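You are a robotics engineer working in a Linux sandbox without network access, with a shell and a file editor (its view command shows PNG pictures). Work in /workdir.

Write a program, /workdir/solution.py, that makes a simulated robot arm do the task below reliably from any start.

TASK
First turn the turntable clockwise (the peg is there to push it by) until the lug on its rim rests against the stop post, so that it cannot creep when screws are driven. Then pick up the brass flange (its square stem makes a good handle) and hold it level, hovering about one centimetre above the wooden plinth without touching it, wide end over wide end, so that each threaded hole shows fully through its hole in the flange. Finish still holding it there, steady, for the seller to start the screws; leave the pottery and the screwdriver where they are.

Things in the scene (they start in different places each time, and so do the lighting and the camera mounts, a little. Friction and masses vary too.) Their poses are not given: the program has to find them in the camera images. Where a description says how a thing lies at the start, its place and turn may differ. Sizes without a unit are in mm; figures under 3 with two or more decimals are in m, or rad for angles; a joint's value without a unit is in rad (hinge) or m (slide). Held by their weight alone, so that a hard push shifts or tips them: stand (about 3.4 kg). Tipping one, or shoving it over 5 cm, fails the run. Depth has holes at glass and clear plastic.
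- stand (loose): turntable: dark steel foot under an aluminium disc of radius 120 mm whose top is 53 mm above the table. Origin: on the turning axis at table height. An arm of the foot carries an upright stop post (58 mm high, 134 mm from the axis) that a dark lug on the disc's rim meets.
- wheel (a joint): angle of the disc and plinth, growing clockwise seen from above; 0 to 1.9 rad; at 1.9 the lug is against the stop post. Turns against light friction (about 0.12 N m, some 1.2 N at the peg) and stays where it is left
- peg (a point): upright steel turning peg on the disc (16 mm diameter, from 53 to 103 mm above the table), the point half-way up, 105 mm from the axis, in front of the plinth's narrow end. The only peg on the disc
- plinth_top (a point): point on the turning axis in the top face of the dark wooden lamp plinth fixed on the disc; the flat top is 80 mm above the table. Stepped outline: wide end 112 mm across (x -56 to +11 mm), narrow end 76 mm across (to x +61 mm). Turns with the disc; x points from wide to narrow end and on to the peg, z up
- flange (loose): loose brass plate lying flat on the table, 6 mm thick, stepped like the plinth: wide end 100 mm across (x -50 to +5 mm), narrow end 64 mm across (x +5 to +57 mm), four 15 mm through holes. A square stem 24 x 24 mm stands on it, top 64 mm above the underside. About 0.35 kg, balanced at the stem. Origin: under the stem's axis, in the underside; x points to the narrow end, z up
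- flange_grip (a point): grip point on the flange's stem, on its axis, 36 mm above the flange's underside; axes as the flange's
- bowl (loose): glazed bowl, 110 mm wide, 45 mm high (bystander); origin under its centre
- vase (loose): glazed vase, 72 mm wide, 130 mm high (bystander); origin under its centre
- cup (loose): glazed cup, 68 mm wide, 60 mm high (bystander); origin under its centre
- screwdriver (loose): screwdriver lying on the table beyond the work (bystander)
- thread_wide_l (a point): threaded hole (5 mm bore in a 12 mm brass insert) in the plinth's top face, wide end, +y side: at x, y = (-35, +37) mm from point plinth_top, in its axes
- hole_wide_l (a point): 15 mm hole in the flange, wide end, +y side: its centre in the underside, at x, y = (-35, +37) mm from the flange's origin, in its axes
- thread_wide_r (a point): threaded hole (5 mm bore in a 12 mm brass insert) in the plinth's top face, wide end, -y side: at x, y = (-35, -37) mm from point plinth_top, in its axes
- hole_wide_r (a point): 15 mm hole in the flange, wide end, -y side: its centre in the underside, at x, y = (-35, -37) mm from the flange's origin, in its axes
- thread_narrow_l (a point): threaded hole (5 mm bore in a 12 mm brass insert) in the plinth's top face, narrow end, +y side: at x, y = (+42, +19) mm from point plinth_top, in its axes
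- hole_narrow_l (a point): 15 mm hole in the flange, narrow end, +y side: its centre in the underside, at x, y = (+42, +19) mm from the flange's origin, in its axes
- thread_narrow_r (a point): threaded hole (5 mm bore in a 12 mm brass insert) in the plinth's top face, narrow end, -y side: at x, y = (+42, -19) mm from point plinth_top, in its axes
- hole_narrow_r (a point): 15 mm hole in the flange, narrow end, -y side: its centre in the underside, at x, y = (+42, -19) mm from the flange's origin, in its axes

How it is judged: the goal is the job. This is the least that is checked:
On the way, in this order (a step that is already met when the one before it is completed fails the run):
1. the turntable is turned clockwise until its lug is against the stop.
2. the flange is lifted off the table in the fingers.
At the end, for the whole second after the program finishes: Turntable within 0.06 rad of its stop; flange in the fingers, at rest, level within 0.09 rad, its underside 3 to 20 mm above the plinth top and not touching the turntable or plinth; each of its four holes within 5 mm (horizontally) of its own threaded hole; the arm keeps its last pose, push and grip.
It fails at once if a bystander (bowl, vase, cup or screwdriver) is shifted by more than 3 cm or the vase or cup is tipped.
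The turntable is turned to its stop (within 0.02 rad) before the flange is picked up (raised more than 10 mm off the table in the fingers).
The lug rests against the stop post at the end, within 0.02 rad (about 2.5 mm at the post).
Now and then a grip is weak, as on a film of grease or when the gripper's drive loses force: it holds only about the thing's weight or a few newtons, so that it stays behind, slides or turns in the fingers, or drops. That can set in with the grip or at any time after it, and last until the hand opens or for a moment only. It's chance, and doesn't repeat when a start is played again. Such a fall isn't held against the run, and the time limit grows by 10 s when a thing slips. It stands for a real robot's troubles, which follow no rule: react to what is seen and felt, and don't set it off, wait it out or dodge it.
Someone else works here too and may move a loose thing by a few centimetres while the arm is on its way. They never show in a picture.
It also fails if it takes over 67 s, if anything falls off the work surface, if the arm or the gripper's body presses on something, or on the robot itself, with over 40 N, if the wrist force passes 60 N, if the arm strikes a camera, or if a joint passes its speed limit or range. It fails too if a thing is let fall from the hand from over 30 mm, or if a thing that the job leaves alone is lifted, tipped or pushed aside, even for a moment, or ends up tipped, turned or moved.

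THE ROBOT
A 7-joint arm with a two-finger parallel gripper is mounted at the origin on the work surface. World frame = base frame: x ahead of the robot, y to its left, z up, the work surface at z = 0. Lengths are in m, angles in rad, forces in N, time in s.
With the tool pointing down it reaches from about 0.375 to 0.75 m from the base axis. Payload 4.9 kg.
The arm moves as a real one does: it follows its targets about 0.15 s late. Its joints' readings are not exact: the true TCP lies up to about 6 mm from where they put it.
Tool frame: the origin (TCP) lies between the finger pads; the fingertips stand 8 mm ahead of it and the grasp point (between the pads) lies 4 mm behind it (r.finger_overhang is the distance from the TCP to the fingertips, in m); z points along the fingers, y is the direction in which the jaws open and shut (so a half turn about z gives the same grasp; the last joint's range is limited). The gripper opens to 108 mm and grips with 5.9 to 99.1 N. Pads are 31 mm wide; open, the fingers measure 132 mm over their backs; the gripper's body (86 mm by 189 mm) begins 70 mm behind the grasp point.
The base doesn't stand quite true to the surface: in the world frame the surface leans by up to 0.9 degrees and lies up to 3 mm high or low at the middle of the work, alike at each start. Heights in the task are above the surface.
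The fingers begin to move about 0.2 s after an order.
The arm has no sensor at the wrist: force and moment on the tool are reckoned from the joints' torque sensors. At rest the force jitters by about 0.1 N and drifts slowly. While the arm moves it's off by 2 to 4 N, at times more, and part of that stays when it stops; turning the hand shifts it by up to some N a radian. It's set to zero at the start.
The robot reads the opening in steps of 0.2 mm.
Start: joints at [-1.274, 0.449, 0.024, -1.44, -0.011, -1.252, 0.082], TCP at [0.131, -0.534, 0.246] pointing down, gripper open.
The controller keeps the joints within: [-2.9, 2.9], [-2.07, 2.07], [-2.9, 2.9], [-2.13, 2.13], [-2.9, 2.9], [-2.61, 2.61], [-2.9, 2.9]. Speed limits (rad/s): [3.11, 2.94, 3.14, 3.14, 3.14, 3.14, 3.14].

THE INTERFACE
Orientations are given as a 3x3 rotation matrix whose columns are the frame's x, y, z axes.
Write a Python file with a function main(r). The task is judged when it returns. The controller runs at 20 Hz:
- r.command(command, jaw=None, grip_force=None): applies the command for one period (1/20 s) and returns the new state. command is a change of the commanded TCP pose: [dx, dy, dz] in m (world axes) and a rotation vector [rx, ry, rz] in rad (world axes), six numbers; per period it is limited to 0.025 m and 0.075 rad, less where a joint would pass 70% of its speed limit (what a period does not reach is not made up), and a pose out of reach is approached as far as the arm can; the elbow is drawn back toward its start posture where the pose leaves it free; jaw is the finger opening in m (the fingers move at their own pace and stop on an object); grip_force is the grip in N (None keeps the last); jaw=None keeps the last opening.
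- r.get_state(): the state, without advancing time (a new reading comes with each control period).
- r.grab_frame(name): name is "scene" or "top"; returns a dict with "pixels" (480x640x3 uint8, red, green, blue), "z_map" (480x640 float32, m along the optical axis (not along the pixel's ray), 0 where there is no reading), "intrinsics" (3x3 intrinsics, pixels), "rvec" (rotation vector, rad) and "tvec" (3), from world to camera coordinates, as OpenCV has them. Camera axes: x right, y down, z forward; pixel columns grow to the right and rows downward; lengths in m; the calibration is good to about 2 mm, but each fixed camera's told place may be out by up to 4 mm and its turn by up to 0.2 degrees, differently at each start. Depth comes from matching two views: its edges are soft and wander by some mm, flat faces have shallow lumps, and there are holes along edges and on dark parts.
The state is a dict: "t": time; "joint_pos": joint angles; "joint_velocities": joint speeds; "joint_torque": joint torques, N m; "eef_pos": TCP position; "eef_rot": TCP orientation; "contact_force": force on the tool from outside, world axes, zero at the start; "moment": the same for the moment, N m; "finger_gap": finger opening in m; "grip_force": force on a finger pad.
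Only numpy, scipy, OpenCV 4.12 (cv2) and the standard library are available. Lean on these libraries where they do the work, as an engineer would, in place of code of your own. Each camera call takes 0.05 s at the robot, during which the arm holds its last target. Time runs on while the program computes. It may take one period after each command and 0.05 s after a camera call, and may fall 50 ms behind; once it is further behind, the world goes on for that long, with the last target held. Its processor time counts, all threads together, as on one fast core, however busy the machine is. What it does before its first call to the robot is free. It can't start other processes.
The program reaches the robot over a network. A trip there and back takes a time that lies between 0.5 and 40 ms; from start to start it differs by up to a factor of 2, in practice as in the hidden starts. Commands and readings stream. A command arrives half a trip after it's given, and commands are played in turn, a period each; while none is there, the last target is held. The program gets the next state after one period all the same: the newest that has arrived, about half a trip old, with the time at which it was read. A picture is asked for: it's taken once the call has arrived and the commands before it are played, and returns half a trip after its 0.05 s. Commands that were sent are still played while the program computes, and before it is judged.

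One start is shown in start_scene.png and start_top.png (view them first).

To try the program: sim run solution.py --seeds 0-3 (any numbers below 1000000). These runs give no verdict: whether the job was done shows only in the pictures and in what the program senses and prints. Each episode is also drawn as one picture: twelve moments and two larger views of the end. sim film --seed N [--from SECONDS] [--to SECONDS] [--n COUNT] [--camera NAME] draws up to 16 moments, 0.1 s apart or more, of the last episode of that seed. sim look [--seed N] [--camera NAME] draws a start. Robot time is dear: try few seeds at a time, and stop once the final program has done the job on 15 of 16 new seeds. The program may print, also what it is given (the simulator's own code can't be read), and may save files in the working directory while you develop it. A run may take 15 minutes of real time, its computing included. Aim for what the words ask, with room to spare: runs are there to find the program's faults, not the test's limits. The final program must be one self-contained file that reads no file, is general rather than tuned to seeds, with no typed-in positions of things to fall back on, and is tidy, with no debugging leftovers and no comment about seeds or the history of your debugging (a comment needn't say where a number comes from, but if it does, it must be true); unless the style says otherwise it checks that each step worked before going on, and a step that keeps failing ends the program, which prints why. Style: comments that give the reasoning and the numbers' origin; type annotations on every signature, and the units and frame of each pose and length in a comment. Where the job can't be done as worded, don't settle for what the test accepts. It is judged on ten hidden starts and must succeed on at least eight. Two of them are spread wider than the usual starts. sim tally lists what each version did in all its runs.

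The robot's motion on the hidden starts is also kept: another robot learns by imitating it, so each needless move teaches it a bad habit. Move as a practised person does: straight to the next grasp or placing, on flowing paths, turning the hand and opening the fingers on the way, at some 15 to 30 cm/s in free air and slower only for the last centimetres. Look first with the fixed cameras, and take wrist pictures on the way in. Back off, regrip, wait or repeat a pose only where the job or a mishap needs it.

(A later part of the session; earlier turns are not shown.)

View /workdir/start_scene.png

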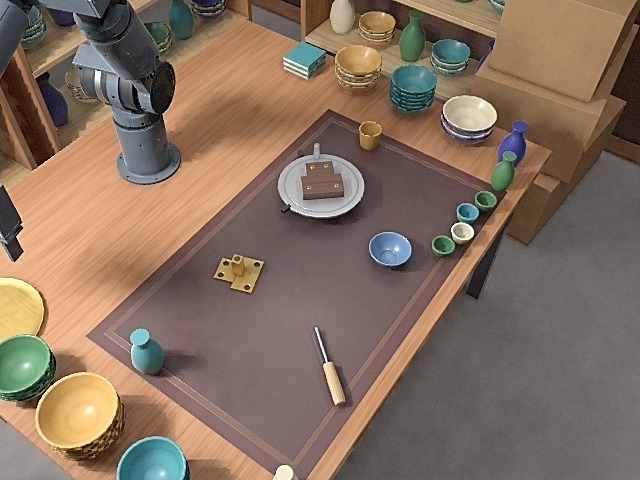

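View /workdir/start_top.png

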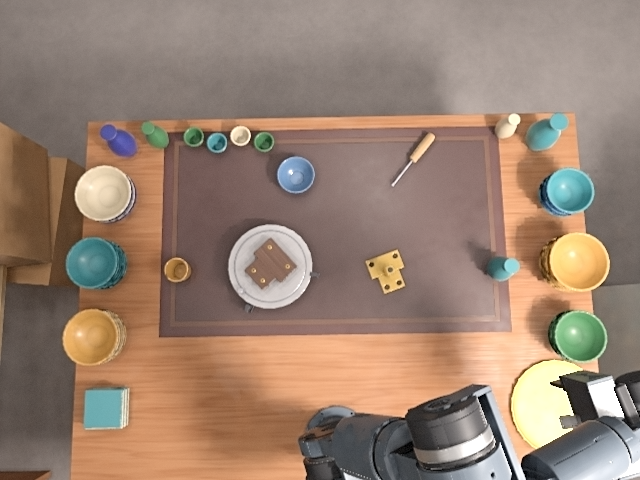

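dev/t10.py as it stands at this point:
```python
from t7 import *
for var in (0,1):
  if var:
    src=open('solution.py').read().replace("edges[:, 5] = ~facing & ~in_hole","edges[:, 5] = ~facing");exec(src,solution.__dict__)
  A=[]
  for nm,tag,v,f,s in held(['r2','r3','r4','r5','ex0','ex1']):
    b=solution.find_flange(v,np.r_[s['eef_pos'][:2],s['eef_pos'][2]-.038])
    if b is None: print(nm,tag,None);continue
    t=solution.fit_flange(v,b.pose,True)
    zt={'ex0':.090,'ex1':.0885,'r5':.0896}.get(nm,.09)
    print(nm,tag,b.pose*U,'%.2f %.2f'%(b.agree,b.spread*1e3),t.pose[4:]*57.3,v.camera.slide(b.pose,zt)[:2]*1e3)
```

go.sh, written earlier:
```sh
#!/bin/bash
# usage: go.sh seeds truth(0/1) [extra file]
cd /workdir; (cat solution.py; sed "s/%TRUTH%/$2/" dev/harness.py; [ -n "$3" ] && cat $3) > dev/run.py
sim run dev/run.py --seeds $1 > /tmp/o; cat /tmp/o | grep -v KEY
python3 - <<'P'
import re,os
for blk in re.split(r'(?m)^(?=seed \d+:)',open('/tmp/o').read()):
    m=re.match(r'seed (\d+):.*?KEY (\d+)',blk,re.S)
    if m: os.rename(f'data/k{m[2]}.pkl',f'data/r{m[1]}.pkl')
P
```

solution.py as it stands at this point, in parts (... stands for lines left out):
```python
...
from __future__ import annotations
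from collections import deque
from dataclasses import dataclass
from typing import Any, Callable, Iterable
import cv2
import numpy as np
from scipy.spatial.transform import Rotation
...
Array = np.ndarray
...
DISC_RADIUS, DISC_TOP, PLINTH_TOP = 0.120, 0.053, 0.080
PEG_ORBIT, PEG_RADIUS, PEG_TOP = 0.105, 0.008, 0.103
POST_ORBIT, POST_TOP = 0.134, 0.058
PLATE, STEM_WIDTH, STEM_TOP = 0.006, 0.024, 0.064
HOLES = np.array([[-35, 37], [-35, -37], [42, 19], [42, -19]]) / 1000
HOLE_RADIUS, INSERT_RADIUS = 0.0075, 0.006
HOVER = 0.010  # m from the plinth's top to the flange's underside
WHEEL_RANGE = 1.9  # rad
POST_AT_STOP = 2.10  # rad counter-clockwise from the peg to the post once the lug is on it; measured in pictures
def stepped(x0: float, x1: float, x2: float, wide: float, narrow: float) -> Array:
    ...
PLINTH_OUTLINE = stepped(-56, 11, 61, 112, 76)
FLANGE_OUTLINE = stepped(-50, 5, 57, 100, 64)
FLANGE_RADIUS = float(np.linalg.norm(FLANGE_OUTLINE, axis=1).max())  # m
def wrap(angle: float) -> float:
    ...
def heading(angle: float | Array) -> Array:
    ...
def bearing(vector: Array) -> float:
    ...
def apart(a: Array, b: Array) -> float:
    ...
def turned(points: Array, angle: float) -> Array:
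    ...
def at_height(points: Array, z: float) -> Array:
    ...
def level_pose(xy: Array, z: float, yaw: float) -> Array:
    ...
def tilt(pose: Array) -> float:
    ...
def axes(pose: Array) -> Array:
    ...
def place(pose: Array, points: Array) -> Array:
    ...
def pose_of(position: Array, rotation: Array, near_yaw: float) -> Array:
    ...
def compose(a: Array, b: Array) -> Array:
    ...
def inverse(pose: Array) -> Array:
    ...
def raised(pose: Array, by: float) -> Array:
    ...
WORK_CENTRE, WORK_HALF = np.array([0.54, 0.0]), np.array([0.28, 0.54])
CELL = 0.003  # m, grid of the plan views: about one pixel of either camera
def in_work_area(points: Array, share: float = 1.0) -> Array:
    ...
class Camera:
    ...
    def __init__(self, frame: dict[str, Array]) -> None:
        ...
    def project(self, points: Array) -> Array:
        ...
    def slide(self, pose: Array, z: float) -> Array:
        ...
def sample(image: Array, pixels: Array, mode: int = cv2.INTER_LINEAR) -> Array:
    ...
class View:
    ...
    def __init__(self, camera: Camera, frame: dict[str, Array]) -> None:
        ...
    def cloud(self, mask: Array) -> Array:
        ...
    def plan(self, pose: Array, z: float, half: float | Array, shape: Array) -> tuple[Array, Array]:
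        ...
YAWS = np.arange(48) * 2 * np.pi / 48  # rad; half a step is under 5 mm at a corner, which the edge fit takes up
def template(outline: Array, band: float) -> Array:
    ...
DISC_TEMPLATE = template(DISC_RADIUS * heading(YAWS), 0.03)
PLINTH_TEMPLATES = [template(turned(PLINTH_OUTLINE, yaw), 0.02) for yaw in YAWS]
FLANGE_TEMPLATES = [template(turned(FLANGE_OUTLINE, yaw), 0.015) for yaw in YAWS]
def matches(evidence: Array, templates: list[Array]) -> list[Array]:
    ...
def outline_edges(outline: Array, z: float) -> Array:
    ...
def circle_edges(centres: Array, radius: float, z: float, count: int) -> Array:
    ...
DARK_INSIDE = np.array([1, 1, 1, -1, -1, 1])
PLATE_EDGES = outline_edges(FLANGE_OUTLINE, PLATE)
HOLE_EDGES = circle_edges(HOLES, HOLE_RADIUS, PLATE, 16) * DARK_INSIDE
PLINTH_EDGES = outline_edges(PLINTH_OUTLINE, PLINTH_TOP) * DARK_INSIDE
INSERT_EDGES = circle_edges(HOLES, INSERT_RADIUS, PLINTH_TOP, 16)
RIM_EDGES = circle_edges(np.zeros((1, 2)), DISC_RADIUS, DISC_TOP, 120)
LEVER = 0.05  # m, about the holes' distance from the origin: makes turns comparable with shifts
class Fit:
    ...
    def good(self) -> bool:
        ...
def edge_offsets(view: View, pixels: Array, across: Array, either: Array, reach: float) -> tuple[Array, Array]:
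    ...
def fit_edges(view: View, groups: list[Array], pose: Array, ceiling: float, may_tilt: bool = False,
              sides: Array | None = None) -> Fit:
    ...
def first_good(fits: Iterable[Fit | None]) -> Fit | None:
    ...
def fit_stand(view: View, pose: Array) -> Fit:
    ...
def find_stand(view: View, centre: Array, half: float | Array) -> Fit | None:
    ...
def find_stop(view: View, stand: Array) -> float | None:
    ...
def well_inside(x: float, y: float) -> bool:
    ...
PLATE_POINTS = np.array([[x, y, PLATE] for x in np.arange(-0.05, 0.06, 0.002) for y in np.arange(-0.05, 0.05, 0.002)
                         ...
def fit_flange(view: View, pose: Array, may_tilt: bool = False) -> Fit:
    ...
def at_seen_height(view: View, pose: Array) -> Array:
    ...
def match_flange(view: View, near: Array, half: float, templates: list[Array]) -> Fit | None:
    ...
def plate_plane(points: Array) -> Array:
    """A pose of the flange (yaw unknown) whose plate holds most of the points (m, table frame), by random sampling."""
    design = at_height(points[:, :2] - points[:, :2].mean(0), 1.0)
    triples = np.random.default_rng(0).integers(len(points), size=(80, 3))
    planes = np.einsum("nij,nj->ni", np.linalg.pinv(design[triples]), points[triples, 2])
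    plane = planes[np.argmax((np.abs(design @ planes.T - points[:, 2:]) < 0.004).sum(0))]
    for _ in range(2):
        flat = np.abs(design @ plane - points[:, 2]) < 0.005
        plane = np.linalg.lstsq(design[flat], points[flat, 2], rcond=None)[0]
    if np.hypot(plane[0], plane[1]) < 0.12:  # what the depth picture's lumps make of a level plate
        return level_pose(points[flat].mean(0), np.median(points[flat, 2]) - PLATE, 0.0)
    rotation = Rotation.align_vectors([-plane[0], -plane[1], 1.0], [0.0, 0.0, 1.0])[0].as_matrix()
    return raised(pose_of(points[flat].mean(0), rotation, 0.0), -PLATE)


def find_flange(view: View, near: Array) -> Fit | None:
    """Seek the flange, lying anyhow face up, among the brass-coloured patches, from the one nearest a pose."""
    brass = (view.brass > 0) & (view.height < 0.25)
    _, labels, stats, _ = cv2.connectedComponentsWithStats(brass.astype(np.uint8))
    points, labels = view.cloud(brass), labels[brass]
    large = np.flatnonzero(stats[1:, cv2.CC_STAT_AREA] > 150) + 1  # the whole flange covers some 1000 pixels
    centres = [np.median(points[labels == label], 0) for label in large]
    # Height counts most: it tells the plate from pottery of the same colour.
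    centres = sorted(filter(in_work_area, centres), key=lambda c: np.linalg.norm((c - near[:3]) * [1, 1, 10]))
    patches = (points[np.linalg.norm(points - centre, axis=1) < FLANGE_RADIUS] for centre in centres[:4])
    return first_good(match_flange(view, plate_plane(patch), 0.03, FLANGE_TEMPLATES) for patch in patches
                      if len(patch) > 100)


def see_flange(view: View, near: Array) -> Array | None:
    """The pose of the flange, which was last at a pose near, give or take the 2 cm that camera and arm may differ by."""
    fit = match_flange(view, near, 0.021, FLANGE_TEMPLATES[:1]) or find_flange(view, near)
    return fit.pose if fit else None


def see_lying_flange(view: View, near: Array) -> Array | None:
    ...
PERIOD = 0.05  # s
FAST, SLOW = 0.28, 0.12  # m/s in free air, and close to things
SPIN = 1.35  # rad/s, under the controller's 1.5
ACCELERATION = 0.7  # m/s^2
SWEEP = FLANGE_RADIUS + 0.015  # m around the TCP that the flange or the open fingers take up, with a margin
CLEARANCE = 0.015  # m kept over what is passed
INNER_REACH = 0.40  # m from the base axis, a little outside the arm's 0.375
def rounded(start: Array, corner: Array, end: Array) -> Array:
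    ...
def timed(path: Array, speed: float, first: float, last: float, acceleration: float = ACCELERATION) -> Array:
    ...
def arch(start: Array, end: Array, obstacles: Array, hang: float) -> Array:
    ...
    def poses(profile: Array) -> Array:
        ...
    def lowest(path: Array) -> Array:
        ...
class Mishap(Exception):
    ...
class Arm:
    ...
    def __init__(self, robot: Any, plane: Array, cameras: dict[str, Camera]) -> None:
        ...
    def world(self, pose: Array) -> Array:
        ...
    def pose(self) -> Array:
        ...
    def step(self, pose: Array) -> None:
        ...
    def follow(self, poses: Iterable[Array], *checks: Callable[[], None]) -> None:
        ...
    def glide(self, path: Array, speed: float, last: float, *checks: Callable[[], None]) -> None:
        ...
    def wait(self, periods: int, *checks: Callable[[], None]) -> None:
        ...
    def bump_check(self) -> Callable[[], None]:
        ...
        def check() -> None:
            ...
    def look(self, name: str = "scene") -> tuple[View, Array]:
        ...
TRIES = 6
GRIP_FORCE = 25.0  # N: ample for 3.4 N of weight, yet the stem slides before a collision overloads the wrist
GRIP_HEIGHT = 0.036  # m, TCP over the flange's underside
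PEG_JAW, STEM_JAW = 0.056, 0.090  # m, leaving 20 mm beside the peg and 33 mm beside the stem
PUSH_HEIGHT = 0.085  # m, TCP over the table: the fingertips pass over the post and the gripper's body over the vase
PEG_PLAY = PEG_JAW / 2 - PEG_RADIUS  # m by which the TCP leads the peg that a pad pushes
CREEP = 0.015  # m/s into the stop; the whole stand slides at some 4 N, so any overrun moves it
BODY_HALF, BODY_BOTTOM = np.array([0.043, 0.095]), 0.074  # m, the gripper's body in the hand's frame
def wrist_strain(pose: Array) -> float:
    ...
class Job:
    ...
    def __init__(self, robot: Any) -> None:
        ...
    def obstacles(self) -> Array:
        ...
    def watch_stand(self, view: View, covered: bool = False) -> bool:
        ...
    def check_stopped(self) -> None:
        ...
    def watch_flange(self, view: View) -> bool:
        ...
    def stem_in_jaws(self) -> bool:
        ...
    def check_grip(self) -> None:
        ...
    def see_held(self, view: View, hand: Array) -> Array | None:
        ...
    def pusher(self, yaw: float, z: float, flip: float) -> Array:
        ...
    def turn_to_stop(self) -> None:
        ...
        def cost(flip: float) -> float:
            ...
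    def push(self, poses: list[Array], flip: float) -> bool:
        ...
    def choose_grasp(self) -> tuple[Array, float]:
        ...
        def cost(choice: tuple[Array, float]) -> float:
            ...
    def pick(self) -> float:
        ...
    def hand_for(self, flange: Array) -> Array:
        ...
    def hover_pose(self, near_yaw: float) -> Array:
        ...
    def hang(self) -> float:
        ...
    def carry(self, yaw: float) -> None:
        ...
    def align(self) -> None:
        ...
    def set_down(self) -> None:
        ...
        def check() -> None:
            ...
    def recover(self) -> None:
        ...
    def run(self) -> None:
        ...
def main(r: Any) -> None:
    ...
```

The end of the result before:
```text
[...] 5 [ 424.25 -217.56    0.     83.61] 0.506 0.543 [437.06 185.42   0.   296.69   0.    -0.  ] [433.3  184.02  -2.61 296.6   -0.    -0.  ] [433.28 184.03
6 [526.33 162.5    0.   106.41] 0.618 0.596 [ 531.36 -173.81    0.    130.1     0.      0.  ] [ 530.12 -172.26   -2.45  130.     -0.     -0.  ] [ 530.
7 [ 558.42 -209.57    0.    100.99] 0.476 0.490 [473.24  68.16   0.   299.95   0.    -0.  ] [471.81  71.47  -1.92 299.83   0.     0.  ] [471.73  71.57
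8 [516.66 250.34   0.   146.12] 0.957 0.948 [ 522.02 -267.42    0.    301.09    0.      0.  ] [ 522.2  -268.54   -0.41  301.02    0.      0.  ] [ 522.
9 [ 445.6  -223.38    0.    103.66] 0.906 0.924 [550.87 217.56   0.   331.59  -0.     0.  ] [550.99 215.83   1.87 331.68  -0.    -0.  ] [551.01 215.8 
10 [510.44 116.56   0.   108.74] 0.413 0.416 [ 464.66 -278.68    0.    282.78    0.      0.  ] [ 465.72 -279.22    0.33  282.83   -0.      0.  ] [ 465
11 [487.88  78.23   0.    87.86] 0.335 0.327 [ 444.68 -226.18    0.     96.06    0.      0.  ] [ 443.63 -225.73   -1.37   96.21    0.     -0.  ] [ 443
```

```bash
cd /workdir; python3 - <<'E'
s=open('solution.py').read()
def rep(a,b):
    global s
    assert s.count(a)>=1,a
    s=s.replace(a,b)
def between(a,b,new):
    global s
    i=s.index(a);j=s.index(b,i);s=s[:i]+new+s[j:]
rep('''    if np.hypot(plane[0], plane[1]) < 0.12:  # what the depth picture's lumps make of a level plate
        return level_pose(points[flat].mean(0), np.median(points[flat, 2]) - PLATE, 0.0)
''','')
between("    patches = (points[","def see_flange",'''    for centre in centres[:4]:
        patch = points[np.linalg.norm(points - centre, axis=1) < FLANGE_RADIUS]
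        if len(patch) < 100:
            continue
        # The depth picture's lumps and soft edges can make a level plate lean by 0.2 rad, so level is favoured.
        plane = plate_plane(patch)
        planes = [level_pose(plane, plane[2], 0.0)] * (tilt(plane) < 0.25) + [plane] * (tilt(plane) > 0.1)
        fits = [fit for fit in (match_flange(view, pose, 0.03, FLANGE_TEMPLATES) for pose in planes) if fit]
        if fits:
            return max(fits, key=lambda fit: fit.agree - 0.5 * tilt(fit.pose))
    return None


''')
open('solution.py','w').write(s)
E
python3 dev/t10.py | head -45 | awk '{print}' | grep -vE '\s-?0\. +-?0\. \]'; dev/go.sh 2-4 1
```

```text
r3 carry [ 571.7 -202.6   96.6   43.9    1.4   -0.5] 0.74 0.62 [1.2 0. ] [ 568.4 -199.2]
r3 carry [ 570.1 -201.7   96.3   44.     2.8   -0.8] 0.68 0.65 [1.4 0.5] [ 567.  -198.5]
r3 carry [ 570.3 -201.7   96.7   44.9    3.8   -0.1] 0.64 0.69 [2.8 1.3] [ 566.9 -198.2]
r5 align [ 427.3 -221.1   90.8   29.7   -0.5    1.2] 0.87 0.96 [-0.5  1.2] [ 426.6 -220.5]
ex0 hover [548.6  94.5  92.3   7.6  -0.4  -1.7] 0.89 0.92 [-0.2 -1.7] [547.5  96.2]
seed 2: ran (19.97 s, 0.12 s of it while the program computed)
  peaks (forces smoothed over 0.04 s; joint_speed as a share of its limit): {'wrist_N': 9.22, 'joint_speed': 0.47}; upsets: ['flange was moved 19 mm at 7.3 s']
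  printed:
      held t=9.9 [-1.1  0.5 -0.3  0.2  0.2 -0.2] 1.00
      held t=11.4 [ 0.   1.5 -1.1  0.5  3.   0.7] 0.71
      held t=12.1 [ 1.8 -0.4 -1.7  0.2  1.6 -0.8] 0.88
      held t=12.2 [ 1.7 -0.3 -1.4  0.2  1.1 -1.4] 0.87
      held t=12.7 [ 2.1 -0.9 -0.4 -0.1  0.9 -1.4] 0.90
      held t=12.9 [ 1.7 -0.3 -1.3 -0.   1.1 -1.6] 0.87
    holding the flange 10.2 mm over the plinth, worst hole seen 0.5 mm off
    DONE t=12.9 stand [0.5   0.157 1.249] shift [0.  0.5] stop-pred -0.020 flange moved [15.9 -8. ]
    after 1 s: gap 0.023865 grip 24.999600648880005
    TRUTH gap 11.1 d [-0.25 -0.97  0.17] worst 1.2 stand top [ 0.85 -0.61  0.3 ] agree 0.97
seed 3: ran (19.14 s, 0.17 s of it while the program computed)
  peaks (forces smoothed over 0.04 s; joint_speed as a share of its limit): {'wrist_N': 6.94, 'joint_speed': 0.32}; upsets: ['flange was moved 25 mm at 2.5 s']
  printed:
      held t=8.8 [-4.   1.3 -1.8  0.4  0.2  0.6] 0.99
      held t=10.4 [-7.4 -2.7 -1.5  0.5  2.2  0.4] 0.63
      held t=11.1 [-7.7 -0.9 -0.3  0.6  1.1  0.1] 0.84
      held t=11.3 [-7.9 -0.6 -1.   0.5  0.9  0.1] 0.84
      held t=11.7 [-8.2 -0.4 -1.2  0.5  1.2 -0. ] 0.90
      held t=11.9 [-8.2 -0.4 -1.   0.6  1.3 -0. ] 0.89
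    holding the flange 9.7 mm over the plinth, worst hole seen 0.2 mm off
    DONE t=11.9 stand [ 0.582 -0.197  1.981] shift [-0.1 -0.4] stop-pred 0.005 flange moved [-13.9  21.9]
    after 1 s: gap 0.023865 grip 24.99550312757492
    TRUTH gap 10.7 d [ 2.18 -1.04 -0.21] worst 2.6 stand top [ 0.65 -0.09 -0.37] agree 0.76
seed 4: ran (22.07 s, 0.11 s of it while the program computed)
  peaks (forces smoothed over 0.04 s; joint_speed as a share of its limit): {'wrist_N': 16.07, 'joint_speed': 0.46}
  printed:
      held t=11.2 [ 0.6 -0.4  1.8  0.1 -0.6  0.6] 1.00
      held t=13.3 [ -0.4 -10.4  -1.8  -0.7   0.3   0.2] 0.59
      held t=14.1 [ -0.5 -13.1  -0.6  -0.4   0.5  -1.5] 0.79
      held t=14.2 [  0.6 -15.2   2.   -0.2   1.1   0.5] 0.81
      held t=14.8 [ -1.2 -13.6  -0.3  -0.2   0.1   1.4] 0.80
      held t=14.9 [ -0.6 -14.7   0.8  -0.3  -0.6   1.1] 0.80
    holding the flange 10.1 mm over the plinth, worst hole seen 0.8 mm off
    DONE t=15.0 stand [0.563 0.207 1.668] shift [-0.2 -0.1] stop-pred -0.028 flange moved [2.  2.4]
    after 1 s: gap 0.023865 grip 24.976921677589417
    TRUTH gap 10.1 d [-0.45 -0.3   0.16] worst 0.7 stand top [ 2.1   0.83 -0.09] agree 0.86
seed 2 drawn, picture: /workdir/pics/film_21_2.png
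seed 3 drawn, picture: /workdir/pics/film_21_3.png
seed 4 drawn, picture: /workdir/pics/film_21_4.png
3 run
Exception ignored on flushing sys.stdout:
BrokenPipeError: [Errno 32] Broken pipe
```

View /workdir/pics/film_21_4.png

```bash
cd /workdir; cat > dev/prof.py <<'E'
import sys,pickle,numpy as np,cv2
ims=[]
for nm in sys.argv[1:]:
    log,fr=pickle.load(open(f'data/r{nm}.pkl','rb'));log=[x for x in log if x[0]!='truth']
    t=np.array([x[3]['t'] for x in log]);P=np.array([x[3]['eef_pos'] for x in log]);v=np.linalg.norm(np.diff(P,axis=0),axis=1)/np.maximum(np.diff(t),1e-3)
    im=np.full((330,1900,3),255,'u1');k=1450/max(16,t[-1])
    def pl(x,y,c): cv2.polylines(im,[np.c_[x,y].astype(np.int32)],False,c,1,cv2.LINE_AA)
    for y in(0,.1,.2,.3): pl([0,1450],[320-y*1000]*2,(220,220,220))
    for s in range(int(t[-1])+1): cv2.putText(im,str(s),(int(s*k),12),0,.4,(0,0,0))
    pl(t[1:]*k,320-v*1000,(255,0,0));pl(t*k,320-P[:,2]*1000,(0,150,0));pl(t*k,320-np.array([min(x[3]['grip_force'],5) for x in log])*50,(0,0,255));pl(t*k,320-np.array([x[3]['finger_gap'] for x in log])*1000,(200,0,200))
    for f in fr:
        if f[0]!='truth': pl([f[3]['t']*k]*2,[20,40],(0,0,0))
    pl(1680-P[:,1]*380,320-P[:,0]*380,(0,0,0));pl(1680-P[:,1]*380,320-P[:,2]*380,(0,150,0));ims.append(im)
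    print(nm,'j7',np.round([min(x[3]['joint_pos'][6] for x in log),max(x[3]['joint_pos'][6] for x in log)],2),[round(x[3]['grip_force'],2) for x in log if x[0]=='push'][-16:])
cv2.imwrite('pics/prof.png',np.vstack(ims))
E
python3 dev/prof.py 2 3 4 5
```

View /workdir/pics/prof.png

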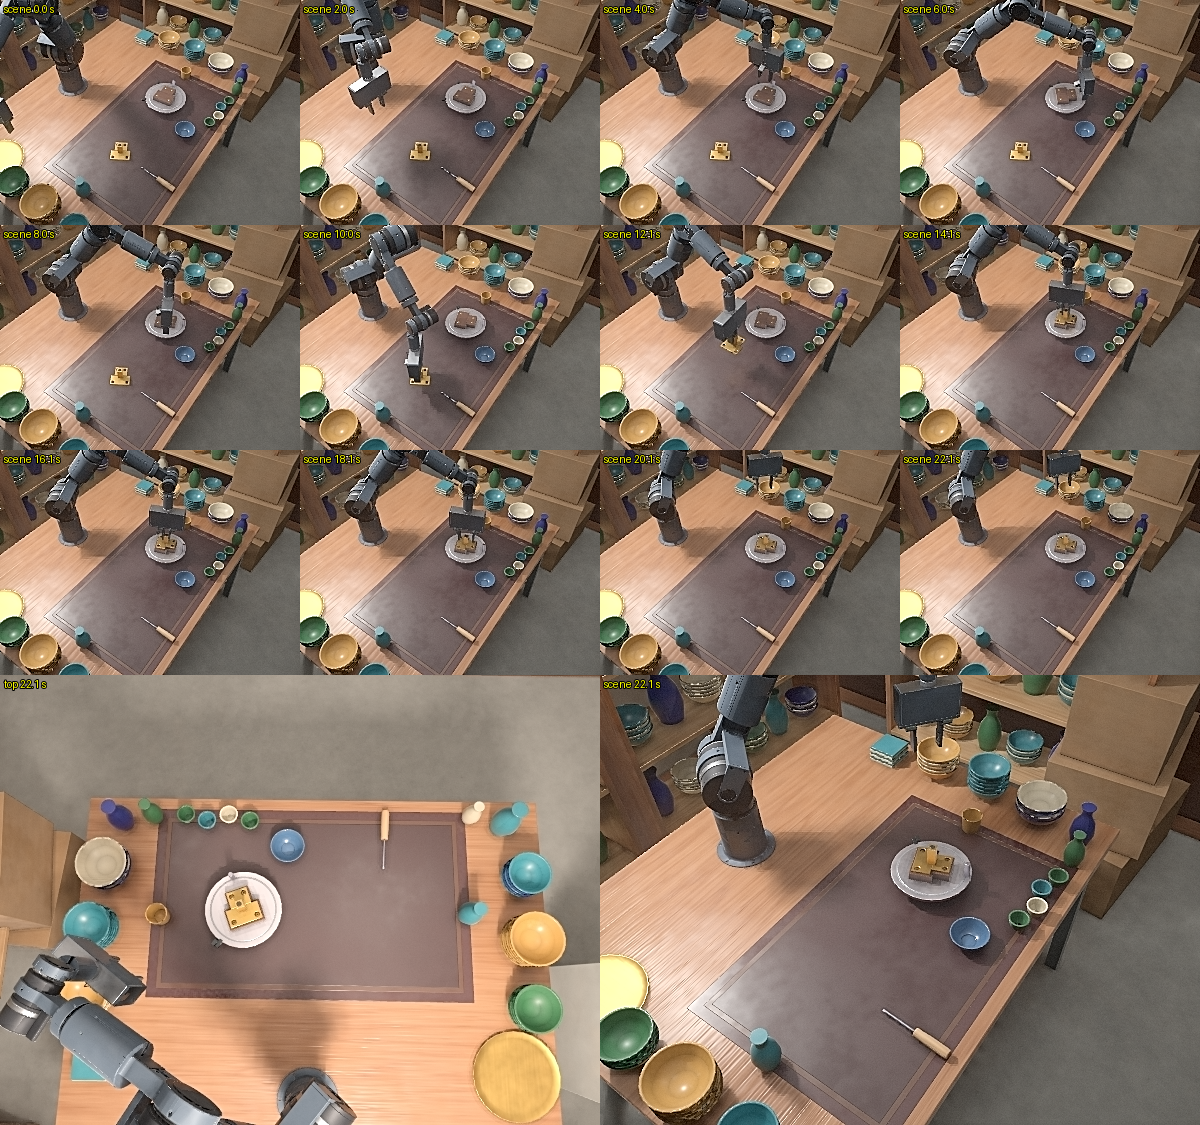

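```text
2 j7 [-1.82  0.08] [0.84, 0.82, 0.75, 0.69, 0.63, 0.58, 0.54, 0.54, 0.57, 0.6, 0.61, 0.61, 0.61, 0.6, 0.6, 1.88]
3 j7 [0.08 2.2 ] [0.91, 0.89, 0.83, 0.74, 0.67, 0.61, 0.62, 0.55, 0.63, 0.63, 0.62, 0.61, 0.61, 0.61, 0.6, 1.75]
4 j7 [-1.02  1.59] [0.85, 0.84, 0.8, 0.73, 0.66, 0.59, 0.54, 0.53, 0.56, 0.6, 0.62, 0.63, 0.62, 0.62, 0.61, 2.08]
5 j7 [-0.88  2.25] [0.96, 0.95, 0.88, 0.88, 0.85, 0.79, 0.71, 0.65, 0.59, 0.56, 0.53, 0.63, 0.58, 0.58, 0.59, 1.78]
```

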